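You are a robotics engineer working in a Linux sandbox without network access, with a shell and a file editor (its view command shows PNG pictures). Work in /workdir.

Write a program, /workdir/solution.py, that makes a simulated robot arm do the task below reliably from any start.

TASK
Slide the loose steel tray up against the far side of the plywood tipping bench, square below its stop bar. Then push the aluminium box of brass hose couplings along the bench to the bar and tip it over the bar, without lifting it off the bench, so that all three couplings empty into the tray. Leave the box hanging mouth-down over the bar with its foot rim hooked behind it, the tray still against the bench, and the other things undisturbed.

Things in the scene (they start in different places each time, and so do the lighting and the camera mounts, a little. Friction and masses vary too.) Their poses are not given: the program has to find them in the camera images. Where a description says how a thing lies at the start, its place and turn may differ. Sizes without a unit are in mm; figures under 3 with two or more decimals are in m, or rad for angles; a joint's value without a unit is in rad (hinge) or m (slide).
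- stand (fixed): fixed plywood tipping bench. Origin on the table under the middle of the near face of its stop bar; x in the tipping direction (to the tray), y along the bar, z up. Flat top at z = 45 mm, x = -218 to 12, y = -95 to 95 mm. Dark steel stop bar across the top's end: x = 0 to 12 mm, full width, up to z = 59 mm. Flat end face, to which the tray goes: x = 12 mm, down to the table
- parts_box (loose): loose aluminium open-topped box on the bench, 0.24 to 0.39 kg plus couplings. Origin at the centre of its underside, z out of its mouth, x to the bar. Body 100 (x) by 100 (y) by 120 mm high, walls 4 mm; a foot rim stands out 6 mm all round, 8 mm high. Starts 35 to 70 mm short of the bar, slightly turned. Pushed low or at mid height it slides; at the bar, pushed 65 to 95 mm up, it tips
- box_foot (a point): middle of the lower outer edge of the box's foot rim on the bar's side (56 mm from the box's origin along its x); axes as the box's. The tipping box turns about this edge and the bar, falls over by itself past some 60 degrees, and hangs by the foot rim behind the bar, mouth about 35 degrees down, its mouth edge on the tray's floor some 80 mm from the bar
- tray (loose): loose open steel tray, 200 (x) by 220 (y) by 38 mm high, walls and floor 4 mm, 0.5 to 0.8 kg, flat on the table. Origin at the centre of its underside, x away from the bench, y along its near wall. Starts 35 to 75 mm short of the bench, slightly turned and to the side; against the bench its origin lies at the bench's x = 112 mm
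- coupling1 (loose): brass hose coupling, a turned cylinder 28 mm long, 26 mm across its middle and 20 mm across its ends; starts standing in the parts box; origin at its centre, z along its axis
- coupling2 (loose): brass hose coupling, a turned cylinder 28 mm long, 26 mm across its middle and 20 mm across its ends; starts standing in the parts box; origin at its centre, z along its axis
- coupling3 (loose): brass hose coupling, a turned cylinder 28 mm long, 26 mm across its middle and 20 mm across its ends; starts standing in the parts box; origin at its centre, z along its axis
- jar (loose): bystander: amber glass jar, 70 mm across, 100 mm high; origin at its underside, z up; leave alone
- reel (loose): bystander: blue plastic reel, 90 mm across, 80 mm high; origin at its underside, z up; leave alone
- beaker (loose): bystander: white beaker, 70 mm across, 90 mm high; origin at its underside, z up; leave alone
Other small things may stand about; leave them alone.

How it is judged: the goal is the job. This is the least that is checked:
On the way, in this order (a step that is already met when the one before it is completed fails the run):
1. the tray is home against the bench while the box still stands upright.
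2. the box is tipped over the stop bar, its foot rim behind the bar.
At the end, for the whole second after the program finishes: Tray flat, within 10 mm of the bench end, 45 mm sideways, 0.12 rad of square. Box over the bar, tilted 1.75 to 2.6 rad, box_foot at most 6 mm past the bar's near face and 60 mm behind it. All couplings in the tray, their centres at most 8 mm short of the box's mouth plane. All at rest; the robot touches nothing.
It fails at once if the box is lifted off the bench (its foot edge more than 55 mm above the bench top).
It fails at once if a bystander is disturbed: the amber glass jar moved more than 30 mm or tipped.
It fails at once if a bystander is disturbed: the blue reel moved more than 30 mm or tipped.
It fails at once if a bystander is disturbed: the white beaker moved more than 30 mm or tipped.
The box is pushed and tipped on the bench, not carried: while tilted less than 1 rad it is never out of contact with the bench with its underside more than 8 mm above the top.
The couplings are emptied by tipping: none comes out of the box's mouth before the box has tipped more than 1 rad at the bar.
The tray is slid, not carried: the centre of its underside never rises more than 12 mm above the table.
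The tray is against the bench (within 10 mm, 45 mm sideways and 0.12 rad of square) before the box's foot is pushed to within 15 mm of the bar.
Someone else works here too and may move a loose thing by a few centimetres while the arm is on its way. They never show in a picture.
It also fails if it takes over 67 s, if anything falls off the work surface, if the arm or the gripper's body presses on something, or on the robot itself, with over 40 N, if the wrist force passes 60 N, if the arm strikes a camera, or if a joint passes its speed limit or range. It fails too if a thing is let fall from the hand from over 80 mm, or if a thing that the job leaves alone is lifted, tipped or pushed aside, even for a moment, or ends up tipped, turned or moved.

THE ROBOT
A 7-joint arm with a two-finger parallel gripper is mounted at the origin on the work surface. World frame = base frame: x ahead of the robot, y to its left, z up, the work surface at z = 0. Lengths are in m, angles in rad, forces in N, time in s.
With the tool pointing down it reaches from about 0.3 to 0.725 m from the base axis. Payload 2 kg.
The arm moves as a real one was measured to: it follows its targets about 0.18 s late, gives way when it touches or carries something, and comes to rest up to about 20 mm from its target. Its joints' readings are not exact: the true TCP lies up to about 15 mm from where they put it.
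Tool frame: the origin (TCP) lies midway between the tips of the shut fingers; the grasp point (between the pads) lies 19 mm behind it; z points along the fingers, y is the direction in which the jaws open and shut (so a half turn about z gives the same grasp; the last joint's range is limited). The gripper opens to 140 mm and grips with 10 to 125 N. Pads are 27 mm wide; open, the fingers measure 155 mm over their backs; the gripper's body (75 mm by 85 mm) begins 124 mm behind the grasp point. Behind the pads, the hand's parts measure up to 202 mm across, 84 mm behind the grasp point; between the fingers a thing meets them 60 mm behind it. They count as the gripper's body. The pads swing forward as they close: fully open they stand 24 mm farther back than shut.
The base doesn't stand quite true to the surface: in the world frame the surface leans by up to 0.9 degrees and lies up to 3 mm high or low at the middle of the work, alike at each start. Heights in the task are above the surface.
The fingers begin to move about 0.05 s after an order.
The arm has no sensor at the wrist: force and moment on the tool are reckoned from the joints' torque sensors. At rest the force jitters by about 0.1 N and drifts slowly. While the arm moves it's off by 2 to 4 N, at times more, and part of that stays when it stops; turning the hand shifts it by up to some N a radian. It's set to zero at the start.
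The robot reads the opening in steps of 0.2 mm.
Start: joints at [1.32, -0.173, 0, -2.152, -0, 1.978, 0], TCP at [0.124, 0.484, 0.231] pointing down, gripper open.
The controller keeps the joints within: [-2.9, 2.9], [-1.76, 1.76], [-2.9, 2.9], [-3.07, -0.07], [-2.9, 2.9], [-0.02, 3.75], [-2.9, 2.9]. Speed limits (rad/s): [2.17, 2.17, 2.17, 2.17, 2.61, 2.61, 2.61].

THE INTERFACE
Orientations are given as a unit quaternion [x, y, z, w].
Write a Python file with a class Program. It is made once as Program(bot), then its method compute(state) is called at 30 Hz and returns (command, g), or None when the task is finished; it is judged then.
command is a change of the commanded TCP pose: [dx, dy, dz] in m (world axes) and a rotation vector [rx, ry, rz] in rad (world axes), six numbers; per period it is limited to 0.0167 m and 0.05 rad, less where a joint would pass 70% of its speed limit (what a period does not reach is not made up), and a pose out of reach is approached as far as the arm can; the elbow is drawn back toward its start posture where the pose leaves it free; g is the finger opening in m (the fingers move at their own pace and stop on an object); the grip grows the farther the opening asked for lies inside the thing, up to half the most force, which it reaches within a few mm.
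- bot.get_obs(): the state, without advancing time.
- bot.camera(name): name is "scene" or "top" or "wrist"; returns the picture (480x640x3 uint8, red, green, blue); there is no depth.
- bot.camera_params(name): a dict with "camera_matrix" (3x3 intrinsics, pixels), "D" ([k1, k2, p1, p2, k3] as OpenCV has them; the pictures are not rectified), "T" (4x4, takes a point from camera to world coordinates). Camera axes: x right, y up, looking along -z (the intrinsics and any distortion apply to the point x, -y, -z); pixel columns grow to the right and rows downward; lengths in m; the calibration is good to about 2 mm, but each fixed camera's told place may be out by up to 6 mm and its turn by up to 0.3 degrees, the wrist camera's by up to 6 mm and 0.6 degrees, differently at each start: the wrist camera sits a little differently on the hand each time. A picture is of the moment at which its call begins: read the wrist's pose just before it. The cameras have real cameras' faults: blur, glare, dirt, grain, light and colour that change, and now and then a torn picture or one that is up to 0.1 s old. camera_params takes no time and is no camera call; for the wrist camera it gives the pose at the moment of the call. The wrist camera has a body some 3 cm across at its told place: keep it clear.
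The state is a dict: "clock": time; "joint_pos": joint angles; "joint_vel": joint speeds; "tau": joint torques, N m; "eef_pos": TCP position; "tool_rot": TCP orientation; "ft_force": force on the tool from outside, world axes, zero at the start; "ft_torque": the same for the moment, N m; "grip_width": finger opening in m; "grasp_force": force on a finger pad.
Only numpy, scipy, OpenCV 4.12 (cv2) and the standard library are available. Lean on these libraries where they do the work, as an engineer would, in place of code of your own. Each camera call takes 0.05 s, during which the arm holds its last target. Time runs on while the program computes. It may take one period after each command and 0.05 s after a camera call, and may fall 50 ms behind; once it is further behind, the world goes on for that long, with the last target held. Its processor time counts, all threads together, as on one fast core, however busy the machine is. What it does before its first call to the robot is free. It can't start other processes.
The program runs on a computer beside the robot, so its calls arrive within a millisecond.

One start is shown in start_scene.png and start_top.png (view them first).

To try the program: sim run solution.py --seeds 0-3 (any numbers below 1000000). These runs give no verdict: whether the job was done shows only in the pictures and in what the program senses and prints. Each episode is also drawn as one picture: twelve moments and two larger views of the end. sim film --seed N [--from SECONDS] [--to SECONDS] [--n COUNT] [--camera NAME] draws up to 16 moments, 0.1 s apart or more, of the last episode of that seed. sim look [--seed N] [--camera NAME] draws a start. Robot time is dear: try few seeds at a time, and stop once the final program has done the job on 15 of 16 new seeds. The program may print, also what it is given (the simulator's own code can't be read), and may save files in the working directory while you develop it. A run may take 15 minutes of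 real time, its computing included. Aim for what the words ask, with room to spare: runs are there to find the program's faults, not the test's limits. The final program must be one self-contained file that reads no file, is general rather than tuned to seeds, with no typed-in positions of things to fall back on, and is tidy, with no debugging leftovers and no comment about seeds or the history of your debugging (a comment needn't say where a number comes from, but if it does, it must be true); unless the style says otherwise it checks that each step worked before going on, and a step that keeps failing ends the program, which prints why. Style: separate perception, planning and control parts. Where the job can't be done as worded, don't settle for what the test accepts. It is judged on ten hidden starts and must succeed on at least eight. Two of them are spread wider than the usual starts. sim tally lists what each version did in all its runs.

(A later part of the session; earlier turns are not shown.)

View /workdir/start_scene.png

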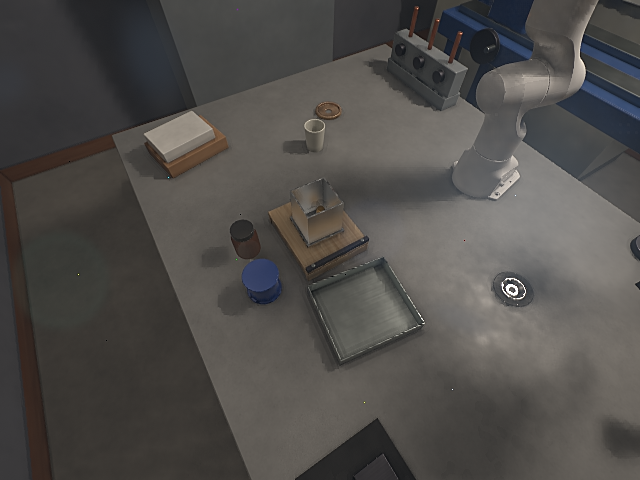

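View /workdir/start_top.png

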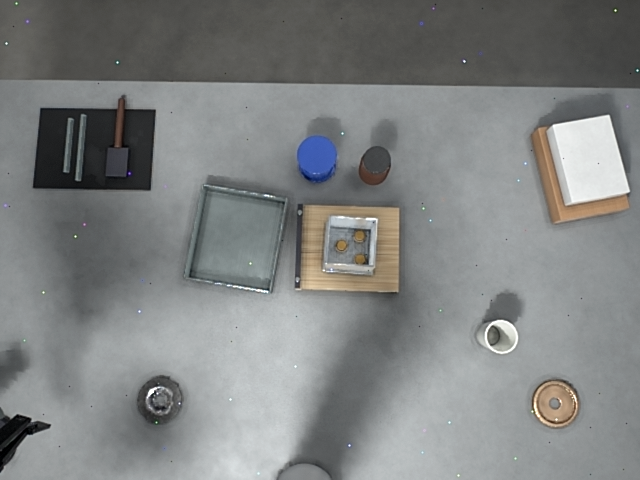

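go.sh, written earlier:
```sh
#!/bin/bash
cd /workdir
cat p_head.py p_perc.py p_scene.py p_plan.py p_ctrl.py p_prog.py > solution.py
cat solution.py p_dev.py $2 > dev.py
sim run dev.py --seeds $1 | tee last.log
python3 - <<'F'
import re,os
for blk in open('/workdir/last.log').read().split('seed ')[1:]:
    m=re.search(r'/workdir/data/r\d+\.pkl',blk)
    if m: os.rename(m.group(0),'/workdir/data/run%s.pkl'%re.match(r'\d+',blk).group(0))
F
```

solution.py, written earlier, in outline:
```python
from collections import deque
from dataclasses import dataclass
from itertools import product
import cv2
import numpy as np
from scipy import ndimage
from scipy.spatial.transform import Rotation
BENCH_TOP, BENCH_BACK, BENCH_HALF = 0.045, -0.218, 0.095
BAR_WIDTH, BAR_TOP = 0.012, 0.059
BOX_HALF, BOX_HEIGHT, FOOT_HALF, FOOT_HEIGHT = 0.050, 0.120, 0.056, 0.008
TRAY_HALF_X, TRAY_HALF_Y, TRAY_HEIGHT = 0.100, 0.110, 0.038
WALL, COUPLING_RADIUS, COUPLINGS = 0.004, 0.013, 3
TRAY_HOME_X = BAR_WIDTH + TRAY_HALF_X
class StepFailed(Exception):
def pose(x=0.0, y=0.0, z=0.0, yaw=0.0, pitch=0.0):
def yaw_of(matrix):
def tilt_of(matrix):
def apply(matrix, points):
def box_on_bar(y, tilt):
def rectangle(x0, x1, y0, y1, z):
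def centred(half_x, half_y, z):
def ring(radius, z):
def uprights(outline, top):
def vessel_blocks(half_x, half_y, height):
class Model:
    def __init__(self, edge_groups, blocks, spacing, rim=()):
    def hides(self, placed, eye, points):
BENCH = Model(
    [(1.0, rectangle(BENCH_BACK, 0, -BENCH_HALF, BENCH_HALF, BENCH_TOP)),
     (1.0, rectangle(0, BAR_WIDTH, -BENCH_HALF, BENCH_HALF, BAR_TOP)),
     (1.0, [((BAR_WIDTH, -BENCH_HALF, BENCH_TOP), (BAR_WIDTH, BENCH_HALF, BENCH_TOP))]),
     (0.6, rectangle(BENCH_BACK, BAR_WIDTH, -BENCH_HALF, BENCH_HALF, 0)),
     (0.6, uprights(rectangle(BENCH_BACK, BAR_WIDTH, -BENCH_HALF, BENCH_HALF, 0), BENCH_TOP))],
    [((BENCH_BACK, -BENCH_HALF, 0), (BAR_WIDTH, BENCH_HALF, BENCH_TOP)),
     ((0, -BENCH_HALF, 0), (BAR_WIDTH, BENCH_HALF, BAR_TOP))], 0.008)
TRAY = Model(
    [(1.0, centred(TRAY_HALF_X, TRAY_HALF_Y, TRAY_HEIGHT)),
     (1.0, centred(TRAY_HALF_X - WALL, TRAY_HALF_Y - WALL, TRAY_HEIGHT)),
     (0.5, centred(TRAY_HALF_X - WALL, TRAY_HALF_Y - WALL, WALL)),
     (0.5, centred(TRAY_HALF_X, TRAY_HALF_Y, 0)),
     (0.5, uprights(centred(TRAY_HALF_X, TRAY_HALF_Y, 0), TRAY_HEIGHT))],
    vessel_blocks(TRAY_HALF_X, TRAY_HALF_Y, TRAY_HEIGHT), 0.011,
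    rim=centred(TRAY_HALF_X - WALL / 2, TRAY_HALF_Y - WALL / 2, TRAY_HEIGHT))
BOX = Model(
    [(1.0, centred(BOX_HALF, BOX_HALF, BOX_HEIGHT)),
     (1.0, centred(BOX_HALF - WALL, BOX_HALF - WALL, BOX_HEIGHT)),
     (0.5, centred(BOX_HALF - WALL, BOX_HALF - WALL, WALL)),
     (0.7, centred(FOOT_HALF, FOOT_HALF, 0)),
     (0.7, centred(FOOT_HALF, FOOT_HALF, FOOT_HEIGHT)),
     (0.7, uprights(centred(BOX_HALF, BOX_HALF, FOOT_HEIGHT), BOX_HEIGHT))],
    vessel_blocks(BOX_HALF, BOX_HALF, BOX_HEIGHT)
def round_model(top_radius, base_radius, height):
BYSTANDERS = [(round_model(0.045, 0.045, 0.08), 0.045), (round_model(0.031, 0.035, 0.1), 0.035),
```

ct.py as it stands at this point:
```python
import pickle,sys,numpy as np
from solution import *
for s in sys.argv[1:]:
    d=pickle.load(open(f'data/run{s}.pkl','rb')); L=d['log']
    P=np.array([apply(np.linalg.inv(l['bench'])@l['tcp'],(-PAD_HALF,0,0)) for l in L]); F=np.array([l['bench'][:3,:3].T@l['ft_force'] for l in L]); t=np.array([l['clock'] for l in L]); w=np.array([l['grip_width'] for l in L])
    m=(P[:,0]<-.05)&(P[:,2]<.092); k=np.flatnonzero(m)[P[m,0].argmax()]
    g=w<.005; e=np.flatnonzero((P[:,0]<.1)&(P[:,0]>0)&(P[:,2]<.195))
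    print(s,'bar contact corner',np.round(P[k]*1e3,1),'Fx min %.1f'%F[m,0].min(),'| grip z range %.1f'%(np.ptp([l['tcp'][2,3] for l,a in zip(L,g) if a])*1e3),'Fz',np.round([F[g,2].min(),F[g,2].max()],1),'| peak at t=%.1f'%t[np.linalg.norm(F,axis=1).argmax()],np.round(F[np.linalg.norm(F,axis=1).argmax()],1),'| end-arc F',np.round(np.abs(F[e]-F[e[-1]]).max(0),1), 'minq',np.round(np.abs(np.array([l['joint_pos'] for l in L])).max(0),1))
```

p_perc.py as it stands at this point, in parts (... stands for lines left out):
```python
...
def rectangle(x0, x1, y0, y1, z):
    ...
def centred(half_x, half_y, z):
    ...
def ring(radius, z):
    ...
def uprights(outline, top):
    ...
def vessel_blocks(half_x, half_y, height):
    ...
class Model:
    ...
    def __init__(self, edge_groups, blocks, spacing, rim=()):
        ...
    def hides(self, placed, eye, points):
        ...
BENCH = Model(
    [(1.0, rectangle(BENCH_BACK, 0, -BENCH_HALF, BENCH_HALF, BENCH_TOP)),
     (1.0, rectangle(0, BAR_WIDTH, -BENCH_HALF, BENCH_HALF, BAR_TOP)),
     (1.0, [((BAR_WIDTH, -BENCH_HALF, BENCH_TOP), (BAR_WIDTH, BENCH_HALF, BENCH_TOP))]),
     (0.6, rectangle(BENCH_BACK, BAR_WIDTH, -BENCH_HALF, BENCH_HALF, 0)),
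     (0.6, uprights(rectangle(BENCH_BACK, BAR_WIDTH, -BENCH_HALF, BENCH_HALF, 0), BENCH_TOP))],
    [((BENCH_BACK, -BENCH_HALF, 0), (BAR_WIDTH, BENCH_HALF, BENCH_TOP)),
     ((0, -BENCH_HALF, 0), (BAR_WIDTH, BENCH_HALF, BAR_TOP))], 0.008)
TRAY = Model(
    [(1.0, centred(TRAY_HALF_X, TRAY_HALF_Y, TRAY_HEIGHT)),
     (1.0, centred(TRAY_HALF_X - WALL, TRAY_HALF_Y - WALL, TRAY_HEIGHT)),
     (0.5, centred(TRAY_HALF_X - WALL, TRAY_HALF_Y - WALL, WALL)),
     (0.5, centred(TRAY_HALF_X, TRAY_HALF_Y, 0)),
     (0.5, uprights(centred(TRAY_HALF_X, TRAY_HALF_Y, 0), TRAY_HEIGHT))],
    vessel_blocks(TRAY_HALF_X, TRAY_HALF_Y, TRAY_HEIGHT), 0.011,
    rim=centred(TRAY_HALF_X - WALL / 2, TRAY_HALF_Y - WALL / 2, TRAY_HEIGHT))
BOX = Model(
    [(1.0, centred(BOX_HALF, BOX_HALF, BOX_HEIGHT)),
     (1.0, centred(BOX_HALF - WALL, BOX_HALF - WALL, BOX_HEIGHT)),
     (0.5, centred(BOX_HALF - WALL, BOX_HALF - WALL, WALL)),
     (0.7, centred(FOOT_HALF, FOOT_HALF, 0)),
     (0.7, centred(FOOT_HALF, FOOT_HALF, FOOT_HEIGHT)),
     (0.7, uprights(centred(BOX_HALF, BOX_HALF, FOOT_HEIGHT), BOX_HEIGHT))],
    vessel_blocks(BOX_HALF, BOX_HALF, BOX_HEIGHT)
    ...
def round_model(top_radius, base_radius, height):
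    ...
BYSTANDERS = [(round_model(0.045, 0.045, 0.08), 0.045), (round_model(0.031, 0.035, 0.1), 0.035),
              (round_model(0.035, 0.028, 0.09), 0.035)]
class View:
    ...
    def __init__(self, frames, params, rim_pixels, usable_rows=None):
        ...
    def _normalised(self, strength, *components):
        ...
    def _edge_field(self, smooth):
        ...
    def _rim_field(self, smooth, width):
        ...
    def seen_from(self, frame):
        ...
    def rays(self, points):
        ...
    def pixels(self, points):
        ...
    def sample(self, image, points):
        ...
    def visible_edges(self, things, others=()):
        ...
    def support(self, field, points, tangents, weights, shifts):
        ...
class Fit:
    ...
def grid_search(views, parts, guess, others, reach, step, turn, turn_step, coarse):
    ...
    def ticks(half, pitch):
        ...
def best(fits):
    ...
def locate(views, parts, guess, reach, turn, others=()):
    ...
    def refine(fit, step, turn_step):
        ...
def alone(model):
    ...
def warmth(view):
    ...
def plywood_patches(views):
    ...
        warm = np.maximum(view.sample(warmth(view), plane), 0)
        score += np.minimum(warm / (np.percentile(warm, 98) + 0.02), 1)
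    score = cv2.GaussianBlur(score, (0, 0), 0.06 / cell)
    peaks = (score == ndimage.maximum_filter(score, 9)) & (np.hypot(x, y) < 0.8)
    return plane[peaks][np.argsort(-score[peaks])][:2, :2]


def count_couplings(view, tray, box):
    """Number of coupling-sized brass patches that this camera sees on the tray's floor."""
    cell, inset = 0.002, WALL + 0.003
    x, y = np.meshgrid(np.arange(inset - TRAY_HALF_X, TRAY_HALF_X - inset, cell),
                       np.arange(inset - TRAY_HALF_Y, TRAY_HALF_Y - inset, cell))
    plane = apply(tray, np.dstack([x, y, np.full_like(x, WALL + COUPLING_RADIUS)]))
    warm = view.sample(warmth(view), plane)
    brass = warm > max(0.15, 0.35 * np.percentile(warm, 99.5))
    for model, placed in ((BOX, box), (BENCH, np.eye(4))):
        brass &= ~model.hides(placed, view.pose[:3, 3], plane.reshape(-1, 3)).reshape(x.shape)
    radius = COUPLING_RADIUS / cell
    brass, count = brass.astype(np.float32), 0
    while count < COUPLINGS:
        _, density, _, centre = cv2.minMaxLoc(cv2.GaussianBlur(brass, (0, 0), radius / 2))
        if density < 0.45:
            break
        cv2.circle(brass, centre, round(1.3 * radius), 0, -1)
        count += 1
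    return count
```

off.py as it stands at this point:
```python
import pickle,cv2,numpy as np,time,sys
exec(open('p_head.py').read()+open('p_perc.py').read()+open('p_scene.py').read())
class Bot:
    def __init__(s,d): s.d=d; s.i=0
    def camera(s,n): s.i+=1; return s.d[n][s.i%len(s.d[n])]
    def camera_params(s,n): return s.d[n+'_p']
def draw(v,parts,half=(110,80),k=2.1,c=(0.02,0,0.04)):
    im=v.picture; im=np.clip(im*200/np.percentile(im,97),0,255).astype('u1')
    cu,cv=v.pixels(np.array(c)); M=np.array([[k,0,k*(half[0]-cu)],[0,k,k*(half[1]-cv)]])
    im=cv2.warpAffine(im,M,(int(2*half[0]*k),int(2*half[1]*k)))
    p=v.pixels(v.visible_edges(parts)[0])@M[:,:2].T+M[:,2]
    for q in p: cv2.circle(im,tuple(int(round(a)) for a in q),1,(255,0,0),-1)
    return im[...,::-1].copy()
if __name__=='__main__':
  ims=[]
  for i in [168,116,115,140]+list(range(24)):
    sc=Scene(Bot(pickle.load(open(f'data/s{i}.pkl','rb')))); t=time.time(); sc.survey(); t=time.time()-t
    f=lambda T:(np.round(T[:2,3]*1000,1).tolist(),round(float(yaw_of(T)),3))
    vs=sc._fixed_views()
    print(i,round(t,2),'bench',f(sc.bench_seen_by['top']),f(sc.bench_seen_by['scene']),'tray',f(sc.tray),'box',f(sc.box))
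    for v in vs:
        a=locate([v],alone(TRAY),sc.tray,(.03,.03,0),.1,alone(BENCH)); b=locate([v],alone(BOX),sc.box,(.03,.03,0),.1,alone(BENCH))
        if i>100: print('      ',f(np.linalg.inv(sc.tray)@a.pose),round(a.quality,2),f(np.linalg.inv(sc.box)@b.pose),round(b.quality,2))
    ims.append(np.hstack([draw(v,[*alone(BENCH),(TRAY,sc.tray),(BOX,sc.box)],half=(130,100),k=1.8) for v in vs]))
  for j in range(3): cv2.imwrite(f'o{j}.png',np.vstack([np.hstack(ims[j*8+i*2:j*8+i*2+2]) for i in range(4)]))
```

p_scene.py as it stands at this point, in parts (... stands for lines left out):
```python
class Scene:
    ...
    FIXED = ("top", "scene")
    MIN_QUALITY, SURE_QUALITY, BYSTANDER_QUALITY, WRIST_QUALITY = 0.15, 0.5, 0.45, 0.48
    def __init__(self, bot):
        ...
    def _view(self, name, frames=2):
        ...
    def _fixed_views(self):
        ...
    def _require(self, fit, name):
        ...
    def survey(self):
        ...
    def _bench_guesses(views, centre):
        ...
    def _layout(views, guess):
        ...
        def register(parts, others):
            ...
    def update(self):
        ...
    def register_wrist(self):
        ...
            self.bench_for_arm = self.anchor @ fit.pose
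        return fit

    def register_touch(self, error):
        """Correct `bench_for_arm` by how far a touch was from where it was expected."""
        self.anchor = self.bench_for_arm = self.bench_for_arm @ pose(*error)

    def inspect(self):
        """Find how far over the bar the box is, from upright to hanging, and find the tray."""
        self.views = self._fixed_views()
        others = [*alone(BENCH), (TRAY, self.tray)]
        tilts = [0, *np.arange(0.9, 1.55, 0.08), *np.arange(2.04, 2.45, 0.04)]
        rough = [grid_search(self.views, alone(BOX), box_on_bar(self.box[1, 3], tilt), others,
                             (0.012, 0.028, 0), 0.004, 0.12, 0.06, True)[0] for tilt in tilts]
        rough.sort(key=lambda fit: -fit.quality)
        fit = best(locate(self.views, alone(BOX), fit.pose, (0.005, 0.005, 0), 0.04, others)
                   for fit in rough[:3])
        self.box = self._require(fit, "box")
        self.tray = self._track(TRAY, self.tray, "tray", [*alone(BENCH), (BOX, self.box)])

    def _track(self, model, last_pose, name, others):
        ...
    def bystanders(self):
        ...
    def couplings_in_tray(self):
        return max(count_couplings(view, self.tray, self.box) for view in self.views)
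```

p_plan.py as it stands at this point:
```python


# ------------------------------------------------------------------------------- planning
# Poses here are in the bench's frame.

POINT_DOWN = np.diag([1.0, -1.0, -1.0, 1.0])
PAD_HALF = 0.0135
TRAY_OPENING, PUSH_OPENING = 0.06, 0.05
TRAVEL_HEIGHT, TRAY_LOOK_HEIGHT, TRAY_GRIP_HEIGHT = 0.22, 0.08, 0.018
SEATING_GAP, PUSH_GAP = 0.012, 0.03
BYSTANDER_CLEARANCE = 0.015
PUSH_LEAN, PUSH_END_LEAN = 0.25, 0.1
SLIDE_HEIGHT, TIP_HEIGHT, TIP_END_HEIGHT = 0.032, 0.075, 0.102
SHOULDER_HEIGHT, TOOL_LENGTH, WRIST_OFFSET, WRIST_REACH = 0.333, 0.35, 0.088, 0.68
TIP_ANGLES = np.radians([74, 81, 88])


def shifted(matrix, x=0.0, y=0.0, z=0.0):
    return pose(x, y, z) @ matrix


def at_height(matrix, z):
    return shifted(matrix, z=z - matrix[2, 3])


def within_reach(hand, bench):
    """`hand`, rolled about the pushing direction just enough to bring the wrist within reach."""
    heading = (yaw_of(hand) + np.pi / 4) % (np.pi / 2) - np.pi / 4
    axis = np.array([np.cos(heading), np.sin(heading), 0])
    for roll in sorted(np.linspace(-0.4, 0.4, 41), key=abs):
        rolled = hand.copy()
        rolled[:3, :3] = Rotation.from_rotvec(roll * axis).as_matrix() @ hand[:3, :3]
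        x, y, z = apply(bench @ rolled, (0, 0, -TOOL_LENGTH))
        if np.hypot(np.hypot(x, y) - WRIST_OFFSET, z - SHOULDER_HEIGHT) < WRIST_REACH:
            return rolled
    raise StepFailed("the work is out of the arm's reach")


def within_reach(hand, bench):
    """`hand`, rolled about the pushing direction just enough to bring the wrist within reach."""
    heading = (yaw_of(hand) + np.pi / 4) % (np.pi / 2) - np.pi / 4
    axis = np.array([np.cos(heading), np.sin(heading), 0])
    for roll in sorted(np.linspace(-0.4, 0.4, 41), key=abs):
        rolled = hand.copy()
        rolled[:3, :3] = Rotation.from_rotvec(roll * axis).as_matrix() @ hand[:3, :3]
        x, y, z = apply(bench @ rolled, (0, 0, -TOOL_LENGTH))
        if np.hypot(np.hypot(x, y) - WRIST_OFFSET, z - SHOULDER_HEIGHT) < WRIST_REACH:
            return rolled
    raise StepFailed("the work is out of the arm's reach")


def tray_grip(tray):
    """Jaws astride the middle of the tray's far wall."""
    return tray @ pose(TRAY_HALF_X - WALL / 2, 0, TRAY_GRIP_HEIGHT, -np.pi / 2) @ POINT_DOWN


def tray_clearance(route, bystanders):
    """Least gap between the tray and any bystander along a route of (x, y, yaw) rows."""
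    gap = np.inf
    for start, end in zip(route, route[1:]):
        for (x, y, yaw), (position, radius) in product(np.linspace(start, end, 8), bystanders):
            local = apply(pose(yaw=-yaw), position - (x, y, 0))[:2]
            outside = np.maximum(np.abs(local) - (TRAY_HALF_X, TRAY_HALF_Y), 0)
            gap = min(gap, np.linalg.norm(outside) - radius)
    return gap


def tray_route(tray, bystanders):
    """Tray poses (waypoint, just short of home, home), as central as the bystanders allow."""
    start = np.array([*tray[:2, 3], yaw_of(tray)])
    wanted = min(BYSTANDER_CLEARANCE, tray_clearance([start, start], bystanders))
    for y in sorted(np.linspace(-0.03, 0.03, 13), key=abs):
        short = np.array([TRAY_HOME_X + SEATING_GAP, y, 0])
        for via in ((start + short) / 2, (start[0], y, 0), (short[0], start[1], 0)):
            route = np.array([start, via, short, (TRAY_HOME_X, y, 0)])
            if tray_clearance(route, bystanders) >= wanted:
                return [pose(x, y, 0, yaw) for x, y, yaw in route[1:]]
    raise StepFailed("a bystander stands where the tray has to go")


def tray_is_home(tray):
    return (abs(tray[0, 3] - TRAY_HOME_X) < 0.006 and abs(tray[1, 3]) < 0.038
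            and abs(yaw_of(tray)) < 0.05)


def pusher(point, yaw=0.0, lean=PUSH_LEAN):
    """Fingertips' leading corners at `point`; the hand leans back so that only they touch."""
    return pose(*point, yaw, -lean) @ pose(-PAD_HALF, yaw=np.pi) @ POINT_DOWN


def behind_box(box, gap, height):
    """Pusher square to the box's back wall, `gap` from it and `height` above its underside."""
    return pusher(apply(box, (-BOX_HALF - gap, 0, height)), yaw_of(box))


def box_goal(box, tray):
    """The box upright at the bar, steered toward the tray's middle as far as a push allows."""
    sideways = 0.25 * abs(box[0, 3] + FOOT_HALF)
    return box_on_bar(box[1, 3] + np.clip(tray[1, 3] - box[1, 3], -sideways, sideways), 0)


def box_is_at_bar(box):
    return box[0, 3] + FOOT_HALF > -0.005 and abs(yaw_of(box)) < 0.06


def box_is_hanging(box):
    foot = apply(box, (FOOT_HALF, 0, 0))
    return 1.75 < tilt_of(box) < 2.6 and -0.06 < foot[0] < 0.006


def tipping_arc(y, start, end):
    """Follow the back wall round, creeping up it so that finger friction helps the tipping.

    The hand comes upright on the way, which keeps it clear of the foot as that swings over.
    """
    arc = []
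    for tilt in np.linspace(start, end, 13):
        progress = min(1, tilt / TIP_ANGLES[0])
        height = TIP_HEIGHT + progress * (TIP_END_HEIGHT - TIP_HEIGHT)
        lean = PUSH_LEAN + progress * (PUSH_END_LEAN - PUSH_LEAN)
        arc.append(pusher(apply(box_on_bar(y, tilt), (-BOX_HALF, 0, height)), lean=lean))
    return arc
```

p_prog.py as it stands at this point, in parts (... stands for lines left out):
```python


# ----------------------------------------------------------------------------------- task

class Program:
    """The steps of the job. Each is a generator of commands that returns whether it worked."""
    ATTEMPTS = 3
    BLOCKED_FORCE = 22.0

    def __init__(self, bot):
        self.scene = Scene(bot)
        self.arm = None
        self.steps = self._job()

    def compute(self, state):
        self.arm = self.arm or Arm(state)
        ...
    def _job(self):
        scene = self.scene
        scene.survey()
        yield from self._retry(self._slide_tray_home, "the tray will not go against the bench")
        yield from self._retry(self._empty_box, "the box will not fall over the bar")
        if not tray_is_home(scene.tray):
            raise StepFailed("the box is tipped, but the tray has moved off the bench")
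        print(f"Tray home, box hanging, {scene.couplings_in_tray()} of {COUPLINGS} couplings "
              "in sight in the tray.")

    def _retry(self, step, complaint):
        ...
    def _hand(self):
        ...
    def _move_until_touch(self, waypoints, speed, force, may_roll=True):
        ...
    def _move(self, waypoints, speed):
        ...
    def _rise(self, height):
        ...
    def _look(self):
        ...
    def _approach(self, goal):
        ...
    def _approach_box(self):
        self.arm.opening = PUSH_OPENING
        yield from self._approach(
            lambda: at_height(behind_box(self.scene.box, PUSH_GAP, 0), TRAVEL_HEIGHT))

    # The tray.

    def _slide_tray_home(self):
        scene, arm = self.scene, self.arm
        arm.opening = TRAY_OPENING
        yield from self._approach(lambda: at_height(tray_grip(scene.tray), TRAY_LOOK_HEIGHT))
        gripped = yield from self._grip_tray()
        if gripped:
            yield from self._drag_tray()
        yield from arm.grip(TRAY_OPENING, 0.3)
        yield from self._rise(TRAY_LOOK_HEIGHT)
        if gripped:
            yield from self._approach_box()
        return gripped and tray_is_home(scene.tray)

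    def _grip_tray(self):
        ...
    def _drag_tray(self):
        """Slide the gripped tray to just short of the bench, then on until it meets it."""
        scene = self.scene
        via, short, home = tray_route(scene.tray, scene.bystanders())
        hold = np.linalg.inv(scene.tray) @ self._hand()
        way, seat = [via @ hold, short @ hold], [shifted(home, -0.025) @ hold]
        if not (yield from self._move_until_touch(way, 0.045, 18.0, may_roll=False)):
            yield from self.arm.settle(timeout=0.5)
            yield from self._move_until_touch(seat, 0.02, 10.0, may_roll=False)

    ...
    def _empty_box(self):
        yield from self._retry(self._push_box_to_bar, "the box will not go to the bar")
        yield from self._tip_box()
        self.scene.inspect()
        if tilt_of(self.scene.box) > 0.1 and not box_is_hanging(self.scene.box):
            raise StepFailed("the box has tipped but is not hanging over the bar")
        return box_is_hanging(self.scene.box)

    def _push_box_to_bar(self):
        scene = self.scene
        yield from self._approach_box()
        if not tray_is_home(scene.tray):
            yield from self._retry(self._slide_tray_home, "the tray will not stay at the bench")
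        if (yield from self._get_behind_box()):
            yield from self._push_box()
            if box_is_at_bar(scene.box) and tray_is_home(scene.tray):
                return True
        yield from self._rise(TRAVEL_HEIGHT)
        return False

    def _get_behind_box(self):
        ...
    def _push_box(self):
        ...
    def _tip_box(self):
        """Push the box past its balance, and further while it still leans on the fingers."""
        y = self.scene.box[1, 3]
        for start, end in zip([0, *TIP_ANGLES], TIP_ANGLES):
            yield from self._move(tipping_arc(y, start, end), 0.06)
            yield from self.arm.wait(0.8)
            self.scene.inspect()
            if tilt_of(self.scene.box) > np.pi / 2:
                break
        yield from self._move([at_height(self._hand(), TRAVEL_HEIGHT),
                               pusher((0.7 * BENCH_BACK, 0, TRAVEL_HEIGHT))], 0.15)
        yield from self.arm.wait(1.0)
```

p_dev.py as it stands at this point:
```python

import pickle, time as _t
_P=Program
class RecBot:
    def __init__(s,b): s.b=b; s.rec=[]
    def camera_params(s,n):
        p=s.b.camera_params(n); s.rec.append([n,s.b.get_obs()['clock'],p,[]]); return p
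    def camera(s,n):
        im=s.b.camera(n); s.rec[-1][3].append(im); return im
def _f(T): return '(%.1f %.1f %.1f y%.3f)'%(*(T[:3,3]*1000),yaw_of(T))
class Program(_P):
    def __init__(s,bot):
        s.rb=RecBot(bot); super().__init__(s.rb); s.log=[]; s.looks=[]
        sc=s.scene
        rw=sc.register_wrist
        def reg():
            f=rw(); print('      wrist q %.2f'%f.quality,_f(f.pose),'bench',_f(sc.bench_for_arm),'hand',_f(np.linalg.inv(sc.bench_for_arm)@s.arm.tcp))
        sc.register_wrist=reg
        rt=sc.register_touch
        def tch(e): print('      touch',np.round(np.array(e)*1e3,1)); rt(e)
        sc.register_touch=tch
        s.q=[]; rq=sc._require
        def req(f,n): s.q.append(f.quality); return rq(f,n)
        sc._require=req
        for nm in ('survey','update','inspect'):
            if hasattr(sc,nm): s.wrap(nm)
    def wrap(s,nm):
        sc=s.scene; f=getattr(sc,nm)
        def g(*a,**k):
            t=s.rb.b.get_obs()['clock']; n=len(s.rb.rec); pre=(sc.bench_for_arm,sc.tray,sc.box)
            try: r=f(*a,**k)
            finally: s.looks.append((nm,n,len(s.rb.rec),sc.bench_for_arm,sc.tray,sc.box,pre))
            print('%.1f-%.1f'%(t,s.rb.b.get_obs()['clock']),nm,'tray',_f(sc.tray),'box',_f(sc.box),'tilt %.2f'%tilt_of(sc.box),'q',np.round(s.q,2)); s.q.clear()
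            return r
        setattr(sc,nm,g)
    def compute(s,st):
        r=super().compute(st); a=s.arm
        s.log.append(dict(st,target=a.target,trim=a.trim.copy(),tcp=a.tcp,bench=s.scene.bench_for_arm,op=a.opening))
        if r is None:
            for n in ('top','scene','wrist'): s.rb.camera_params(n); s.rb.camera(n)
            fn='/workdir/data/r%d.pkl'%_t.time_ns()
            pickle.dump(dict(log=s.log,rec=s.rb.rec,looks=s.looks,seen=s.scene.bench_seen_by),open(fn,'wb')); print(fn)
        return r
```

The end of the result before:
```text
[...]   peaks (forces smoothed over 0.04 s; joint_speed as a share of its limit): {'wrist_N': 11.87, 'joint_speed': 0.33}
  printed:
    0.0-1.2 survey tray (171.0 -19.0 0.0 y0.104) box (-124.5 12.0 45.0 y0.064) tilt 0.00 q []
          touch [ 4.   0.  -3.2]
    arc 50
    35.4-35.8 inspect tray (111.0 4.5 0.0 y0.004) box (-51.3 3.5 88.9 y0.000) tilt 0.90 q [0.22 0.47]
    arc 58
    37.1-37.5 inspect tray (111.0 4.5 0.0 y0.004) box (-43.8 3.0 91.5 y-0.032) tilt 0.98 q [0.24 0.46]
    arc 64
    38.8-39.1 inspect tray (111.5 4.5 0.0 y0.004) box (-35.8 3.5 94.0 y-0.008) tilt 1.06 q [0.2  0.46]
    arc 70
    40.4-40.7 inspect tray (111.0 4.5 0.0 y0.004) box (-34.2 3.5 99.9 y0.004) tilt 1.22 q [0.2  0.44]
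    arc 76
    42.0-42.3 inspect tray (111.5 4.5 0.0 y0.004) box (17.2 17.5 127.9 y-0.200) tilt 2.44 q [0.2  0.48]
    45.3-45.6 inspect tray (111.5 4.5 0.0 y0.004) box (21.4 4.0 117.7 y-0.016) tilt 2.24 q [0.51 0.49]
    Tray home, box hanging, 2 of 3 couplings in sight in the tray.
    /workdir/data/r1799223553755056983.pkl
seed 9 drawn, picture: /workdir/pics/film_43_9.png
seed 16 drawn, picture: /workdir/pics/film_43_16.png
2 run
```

```bash
cd /workdir; cat > fin.py <<'E'
import pickle,sys,numpy as np,cv2
from solution import *
ims=[]
for s in sys.argv[1:]:
    d=pickle.load(open(f'data/run{s}.pkl','rb')); nm,a,b,B,tray,box,pre=d['looks'][-1]; row=[]
    for n,t,p,fr in d['rec'][a:b]:
        if n=='wrist': continue
        v=View(fr,p,5).seen_from(d['seen'][n]); c=v.pixels(np.array([.11,0,.03]))
        im=cv2.getRectSubPix(v.picture,(130,130),(float(c[0]),float(c[1]))); im=np.clip(im*230/np.percentile(im,98),0,255).astype('u1')
        im=cv2.resize(im,(320,320),interpolation=cv2.INTER_CUBIC); cv2.putText(im,f'{s}: {count_couplings(v,tray,box)}',(4,20),0,.7,(255,0,0),2); row.append(im)
    ims.append(np.hstack(row))
while len(ims)%3: ims.append(ims[0]*0)
cv2.imwrite('m.png',np.vstack([np.hstack(ims[i:i+3]) for i in range(0,len(ims),3)])[...,::-1])
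E
python3 fin.py 122 16 9 168 112 103 0 1 11 14
```

View /workdir/m.png

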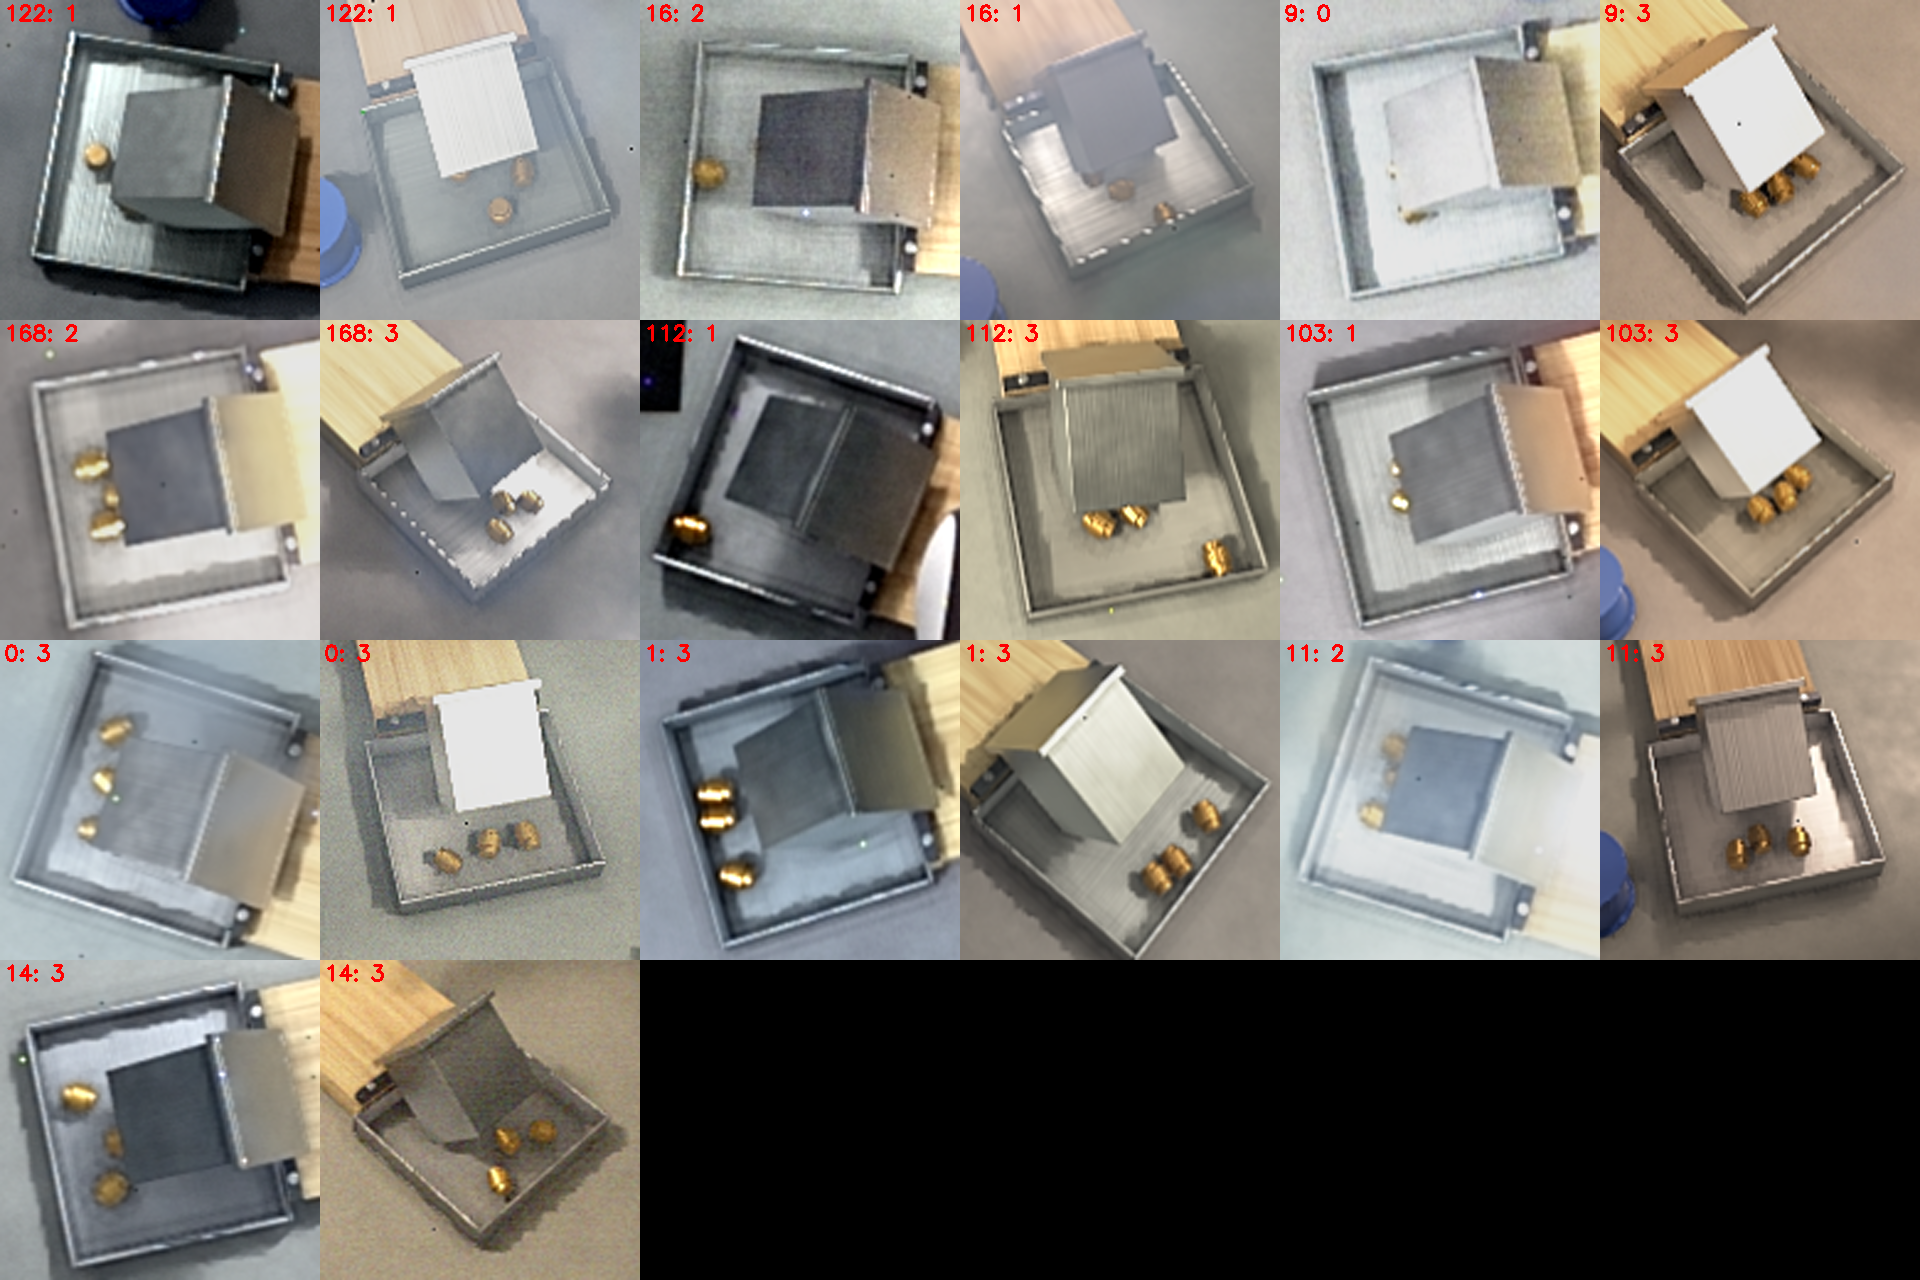

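```bash
cd /workdir; python3 - <<'E'
def R(a,b):
    global s
    assert a in s,a
    s=s.replace(a,b)
s=open('p_perc.py').read()
s=s[:s.index("def count_couplings")]+'''def find_couplings(views, tray, box):
    """Centres of the coupling-sized brass patches that can be seen on the tray's floor."""
    cell, inset = 0.002, WALL + 0.003
    radius = COUPLING_RADIUS / cell
    x, y = np.meshgrid(np.arange(inset - TRAY_HALF_X, TRAY_HALF_X - inset, cell),
                       np.arange(inset - TRAY_HALF_Y, TRAY_HALF_Y - inset, cell))
    plane = apply(tray, np.dstack([x, y, np.full_like(x, WALL + COUPLING_RADIUS)]))
    brass = np.zeros(x.shape, np.float32)
    for view in views:
        eye, points = view.pose[:3, 3], plane.reshape(-1, 3)
        seen = ~(BOX.hides(box, eye, points) | BENCH.hides(np.eye(4), eye, points)).reshape(x.shape)
        warm = view.sample(warmth(view), plane)
        warm = (warm - np.median(warm[seen])) * (seen & (plane[..., 0] > box[0, 3] + BOX_HALF))
        brass[warm > max(0.12, 0.3 * np.percentile(warm, 99.7))] = 1
    found = []
    while len(found) < COUPLINGS:
        _, density, _, (u, v) = cv2.minMaxLoc(cv2.GaussianBlur(brass, (0, 0), radius / 2))
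        if density < 0.3:
            break
        cv2.circle(brass, (u, v), round(1.6 * radius), 0, -1)
        found.append(plane[v, u])
    return found
'''
open('p_perc.py','w').write(s)

s=open('p_scene.py').read()
R('''    def inspect(self):
        """Find how far over the bar the box is, from upright to hanging, and find the tray."""
''','''    def box_at_bar(self):
        """Best fit of the box at any tilt over the bar, from upright to hanging."""
''')
R('''        fit = best(locate(self.views, alone(BOX), fit.pose, (0.005, 0.005, 0), 0.04, others)
                   for fit in rough[:3])
        self.box = self._require(fit, "box")
''','''        return best(locate(self.views, alone(BOX), fit.pose, (0.005, 0.005, 0), 0.04, others)
                    for fit in rough[:3])

    def inspect(self):
        """Find the box and the tray after tipping."""
        self.box = self._require(self.box_at_bar(), "box")
''')
R("return max(count_couplings(view, self.tray, self.box) for view in self.views)","return len(find_couplings(self.views, self.tray, self.box))")
open('p_scene.py','w').write(s)

s=open('p_plan.py').read()
R("TRAY_HOME_X) < 0.006","TRAY_HOME_X) < 0.007")
R("sideways = 0.25","sideways = 0.35")
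R("np.linspace(-0.4, 0.4, 41)","np.linspace(-0.6, 0.6, 61)")
open('p_plan.py','w').write(s)

s=open('p_prog.py').read()
R('''            self.scene.inspect()
            if tilt_of(self.scene.box) > np.pi / 2:
''','''            if tilt_of(self.scene.box_at_bar().pose) > np.pi / 2:
''')
R('''                               pusher((0.7 * BENCH_BACK, 0, TRAVEL_HEIGHT))], 0.15)
        yield from self.arm.wait(1.0)
''','''                               pusher((0.7 * BENCH_BACK, 0, TRAVEL_HEIGHT))], 0.15)
        yield from self.arm.wait(0.5)
''')
R('''        self.scene.inspect()
        if tilt_of(self.scene.box) > 0.1 and not box_is_hanging(self.scene.box):
            raise StepFailed("the box has tipped but is not hanging over the bar")
        return box_is_hanging(self.scene.box)
''','''        self.scene.inspect()
        if box_is_hanging(self.scene.box):
            return True
        if tilt_of(self.scene.box) > 0.1:
            raise StepFailed("the box has tipped but is not hanging over the bar")
        yield from self._approach_box()
        return False
''')
R('''        scene = self.scene
        yield from self._approach_box()
        if not tray_is_home''','''        scene = self.scene
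        if not tray_is_home''')
R('''        yield from self._rise(TRAVEL_HEIGHT)
        return False''','''        yield from self._rise(TRAVEL_HEIGHT)
        yield from self._approach_box()
        return False''')
R('''over the bar")
        if not tray_is_home(scene.tray):
            raise StepFailed("the box is tipped,''','''over the bar")
        spare_time = self.FINISH_BY - self.arm.state["clock"]
        yield from self.arm.wait(min(self.ROLLING_TIME, spare_time))
        scene.inspect()
        if not tray_is_home(scene.tray):
            raise StepFailed("the box is tipped,''')
R("    BLOCKED_FORCE = 22.0\n","    BLOCKED_FORCE = 22.0\n    ROLLING_TIME, FINISH_BY = 4.0, 64.0\n")
R('''    def _slide_tray_home(self):
''','''    def _slide_tray_home(self):
        """The result is checked from behind the box, where the hand no longer hides the tray."""
''')
open('p_prog.py','w').write(s)
s=open('p_dev.py').read()
R("            fn='/workdir","""            sc=s.scene
            if tilt_of(sc.box)>1.6: print('couplings past mouth mm',[round(1e3*(apply(np.linalg.inv(sc.box),c)[2]-BOX_HEIGHT)) for c in find_couplings(sc.views,sc.tray,sc.box)],'foot',np.round(1e3*apply(sc.box,(FOOT_HALF,0,0))))
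            fn='/workdir""")
R("        s.q=[];","""        bb=sc.box_at_bar
        def bab():
            f=bb(); print('      box_at_bar tilt %.2f q %.2f'%(tilt_of(f.pose),f.quality)); return f
        sc.box_at_bar=bab
        s.q=[];""")
open('p_dev.py','w').write(s)
s=open('fin.py').read()
R("row=[]","row=[]; vs=[View(fr,p,5).seen_from(d['seen'][n]) for n,t,p,fr in d['rec'][a:b] if n!='wrist']; C=find_couplings(vs,tray,box)")
R("{count_couplings(v,tray,box)}","{len(C)}")
R("; row.append(im)","; row.append(im)\n        for q in C: cv2.circle(im,tuple(int(z) for z in (v.pixels(q)-c)*320/130+160),2,(0,0,255),-1)")
open('fin.py','w').write(s)
E
cat > x_inj.py <<'E'

# fault injection: make the belief wrong just before each descent
_g=_P._grip_tray; _b=_P._get_behind_box; _n=[0,0]
def _g2(self):
    _n[0]+=1
    if _n[0]==1: self.scene.tray=shifted(self.scene.tray,-0.033 if self.scene.tray[1,3]>0 else 0.045,0.01); print('INJECT tray')
    r=yield from _g(self); print('grip ->',r); return r
def _b2(self):
    _n[1]+=1
    if _n[1]==1: self.scene.box=shifted(self.scene.box,0.04,0.02); print('INJECT box')
    r=yield from _b(self); print('behind ->',r); return r
_P._grip_tray=_g2; _P._get_behind_box=_b2
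E
./go.sh 2,12 x_inj.py | grep -v "wrist q";  python3 fin.py 122 16 9 168 112 103 0 1 11 14 2 12
```

View /workdir/m.png

```text
seed 2: stopped at 54.47 s: the program stopped with an error, or used up its computing time (54.47 s, 2.45 s of it while the program computed)
  peaks (forces smoothed over 0.04 s; joint_speed as a share of its limit): {'wrist_N': 12.68, 'joint_speed': 0.36}
  printed:
    Traceback (most recent call last):
      File "/workdir/dev.py", line 936, in compute
        pickle.dump(dict(log=s.log,rec=s.rb.rec,looks=s.looks,seen=s.scene.bench_seen_by),open(fn,'wb')); print(fn)
        ~~~~~~~~~~~^^^^^^^^^^^^^^^^^^^^^^^^^^^^^^^^^^^^^^^^^^^^^^^^^^^^^^^^^^^^^^^^^^^^^^^^^^^^^^^^^^^^^
    OSError: [Errno 27] File too large
    0.0-1.4 survey tray (172.5 10.0 0.0 y-0.128) box (-115.0 6.5 45.0 y-0.096) tilt 0.00 q []
    5.4-5.7 update tray (172.0 10.0 0.0 y-0.128) box (-115.5 6.5 45.0 y-0.092) tilt 0.00 q [0.52 0.44]
    INJECT tray
    grip -> False
    10.7-11.1 update tray (172.0 10.0 0.0 y-0.128) box (-115.5 6.5 45.0 y-0.092) tilt 0.00 q [0.46 0.46]
    11.9-12.2 update tray (172.5 10.0 0.0 y-0.128) box (-116.0 6.5 45.0 y-0.096) tilt 0.00 q [0.5  0.44]
    17.8-18.1 update tray (172.0 10.5 0.0 y-0.136) box (-116.0 6.5 45.0 y-0.100) tilt 0.00 q [0.64 0.43]
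          touch [0.3 0.  3.5]
    grip -> True
    26.9-27.2 update tray (113.5 2.0 0.0 y0.004) box (-115.0 6.5 45.0 y-0.096) tilt 0.00 q [0.6  0.62]
    INJECT box
    behind -> False
    30.6-30.9 update tray (114.0 1.5 0.0 y0.004) box (-114.5 6.5 45.0 y-0.096) tilt 0.00 q [0.55 0.63]
    32.6-32.9 update tray (113.5 2.0 0.0 y0.004) box (-115.0 6.5 45.0 y-0.092) tilt 0.00 q [0.59 0.63]
    36.0-36.3 update tray (113.5 2.0 0.0 y0.004) box (-115.0 6.5 45.0 y-0.096) tilt 0.00 q [0.59 0.63]
    behind -> True
    42.2-42.5 update tray (113.5 2.0 0.0 y0.004) box (-59.0 5.0 45.0 y0.004) tilt 0.00 q [0.56 0.62]
          box_at_bar tilt 2.20 q 0.32
          box_at_bar tilt 2.20 q 0.59
    49.7-50.0 inspect tray (114.0 1.5 0.0 y0.004) box (19.5 4.5 115.0 y0.008) tilt 2.20 q [0.59 0.6 ]
          box_at_bar tilt 2.20 q 0.59
    54.0-54.3 inspect tray (113.5 2.0 0.0 y0.004) box (19.5 4.5 115.0 y0.008) tilt 2.20 q [0.59 0.59]
    Tray home, box hanging, 3 of 3 couplings in sight in the tray.
    couplings past mouth mm [57, 57, 50] foot [-13.   4.  70.]
seed 12: stopped at 59.68 s: the program stopped with an error, or used up its computing time (59.68 s, 2.79 s of it while the program computed)
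  peaks (forces smoothed over 0.04 s; joint_speed as a share of its limit): {'wrist_N': 15.0, 'joint_speed': 0.59}
  printed:
    Traceback (most recent call last):
      File "/workdir/dev.py", line 936, in compute
        pickle.dump(dict(log=s.log,rec=s.rb.rec,looks=s.looks,seen=s.scene.bench_seen_by),open(fn,'wb')); print(fn)
        ~~~~~~~~~~~^^^^^^^^^^^^^^^^^^^^^^^^^^^^^^^^^^^^^^^^^^^^^^^^^^^^^^^^^^^^^^^^^^^^^^^^^^^^^^^^^^^^^
    OSError: [Errno 27] File too large
    0.0-1.4 survey tray (161.5 -10.0 0.0 y-0.112) box (-95.5 14.0 45.0 y0.020) tilt 0.00 q []
    5.4-5.7 update tray (161.5 -9.5 0.0 y-0.108) box (-95.5 14.0 45.0 y0.024) tilt 0.00 q [0.66 0.59]
    INJECT tray
    grip -> False
    15.4-15.7 update tray (161.0 -9.5 0.0 y-0.108) box (-95.5 14.0 45.0 y0.024) tilt 0.00 q [0.65 0.67]
    17.3-17.6 update tray (161.0 -9.5 0.0 y-0.108) box (-95.5 14.0 45.0 y0.024) tilt 0.00 q [0.66 0.58]
    23.4-23.7 update tray (157.5 -9.0 0.0 y-0.108) box (-95.5 14.0 45.0 y0.024) tilt 0.00 q [0.66 0.57]
          touch [ 3.9  0.  -3.5]
    grip -> True
    32.3-32.6 update tray (112.0 3.5 0.0 y0.004) box (-94.5 14.0 45.0 y0.016) tilt 0.00 q [0.51 0.65]
    INJECT box
    behind -> False
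    36.2-36.5 update tray (112.0 3.5 0.0 y0.004) box (-95.0 14.0 45.0 y0.016) tilt 0.00 q [0.47 0.67]
    38.2-38.5 update tray (112.0 3.5 0.0 y0.004) box (-95.0 14.0 45.0 y0.016) tilt 0.00 q [0.57 0.66]
    41.6-41.9 update tray (112.0 3.5 0.0 y0.004) box (-95.0 14.0 45.0 y0.020) tilt 0.00 q [0.49 0.67]
    behind -> True
    47.2-47.5 update tray (112.0 3.5 0.0 y0.004) box (-56.5 6.5 45.0 y-0.012) tilt 0.00 q [0.42 0.64]
          box_at_bar tilt 2.24 q 0.21
          box_at_bar tilt 2.20 q 0.63
    54.9-55.2 inspect tray (112.0 3.5 0.0 y0.004) box (20.0 6.5 115.0 y-0.004) tilt 2.20 q [0.63 0.69]
          box_at_bar tilt 2.20 q 0.63
    59.2-59.5 inspect tray (112.0 3.5 0.0 y0.004) box (20.0 6.5 115.0 y-0.004) tilt 2.20 q [0.63 0.7 ]
    Tray home, box hanging, 3 of 3 couplings in sight in the tray.
    couplings past mouth mm [71, 37, 28] foot [-13.   7.  70.]
seed 2 drawn, picture: /workdir/pics/film_45_2.png
seed 12 drawn, picture: /workdir/pics/film_45_12.png
2 run
Traceback (most recent call last):
  File "/workdir/fin.py", line 5, in <module>
    d=pickle.load(open(f'data/run{s}.pkl','rb')); nm,a,b,B,tray,box,pre=d['looks'][-1]; row=[]; vs=[View(fr,p,5).seen_from(d['seen'][n]) for n,t,p,fr in d['rec'][a:b] if n!='wrist']; C=find_couplings(vs,tray,box)
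                  ~~~~^^^^^^^^^^^^^^^^^^^^^^^^^
FileNotFoundError: [Errno 2] No such file or directory: 'data/run2.pkl'
```

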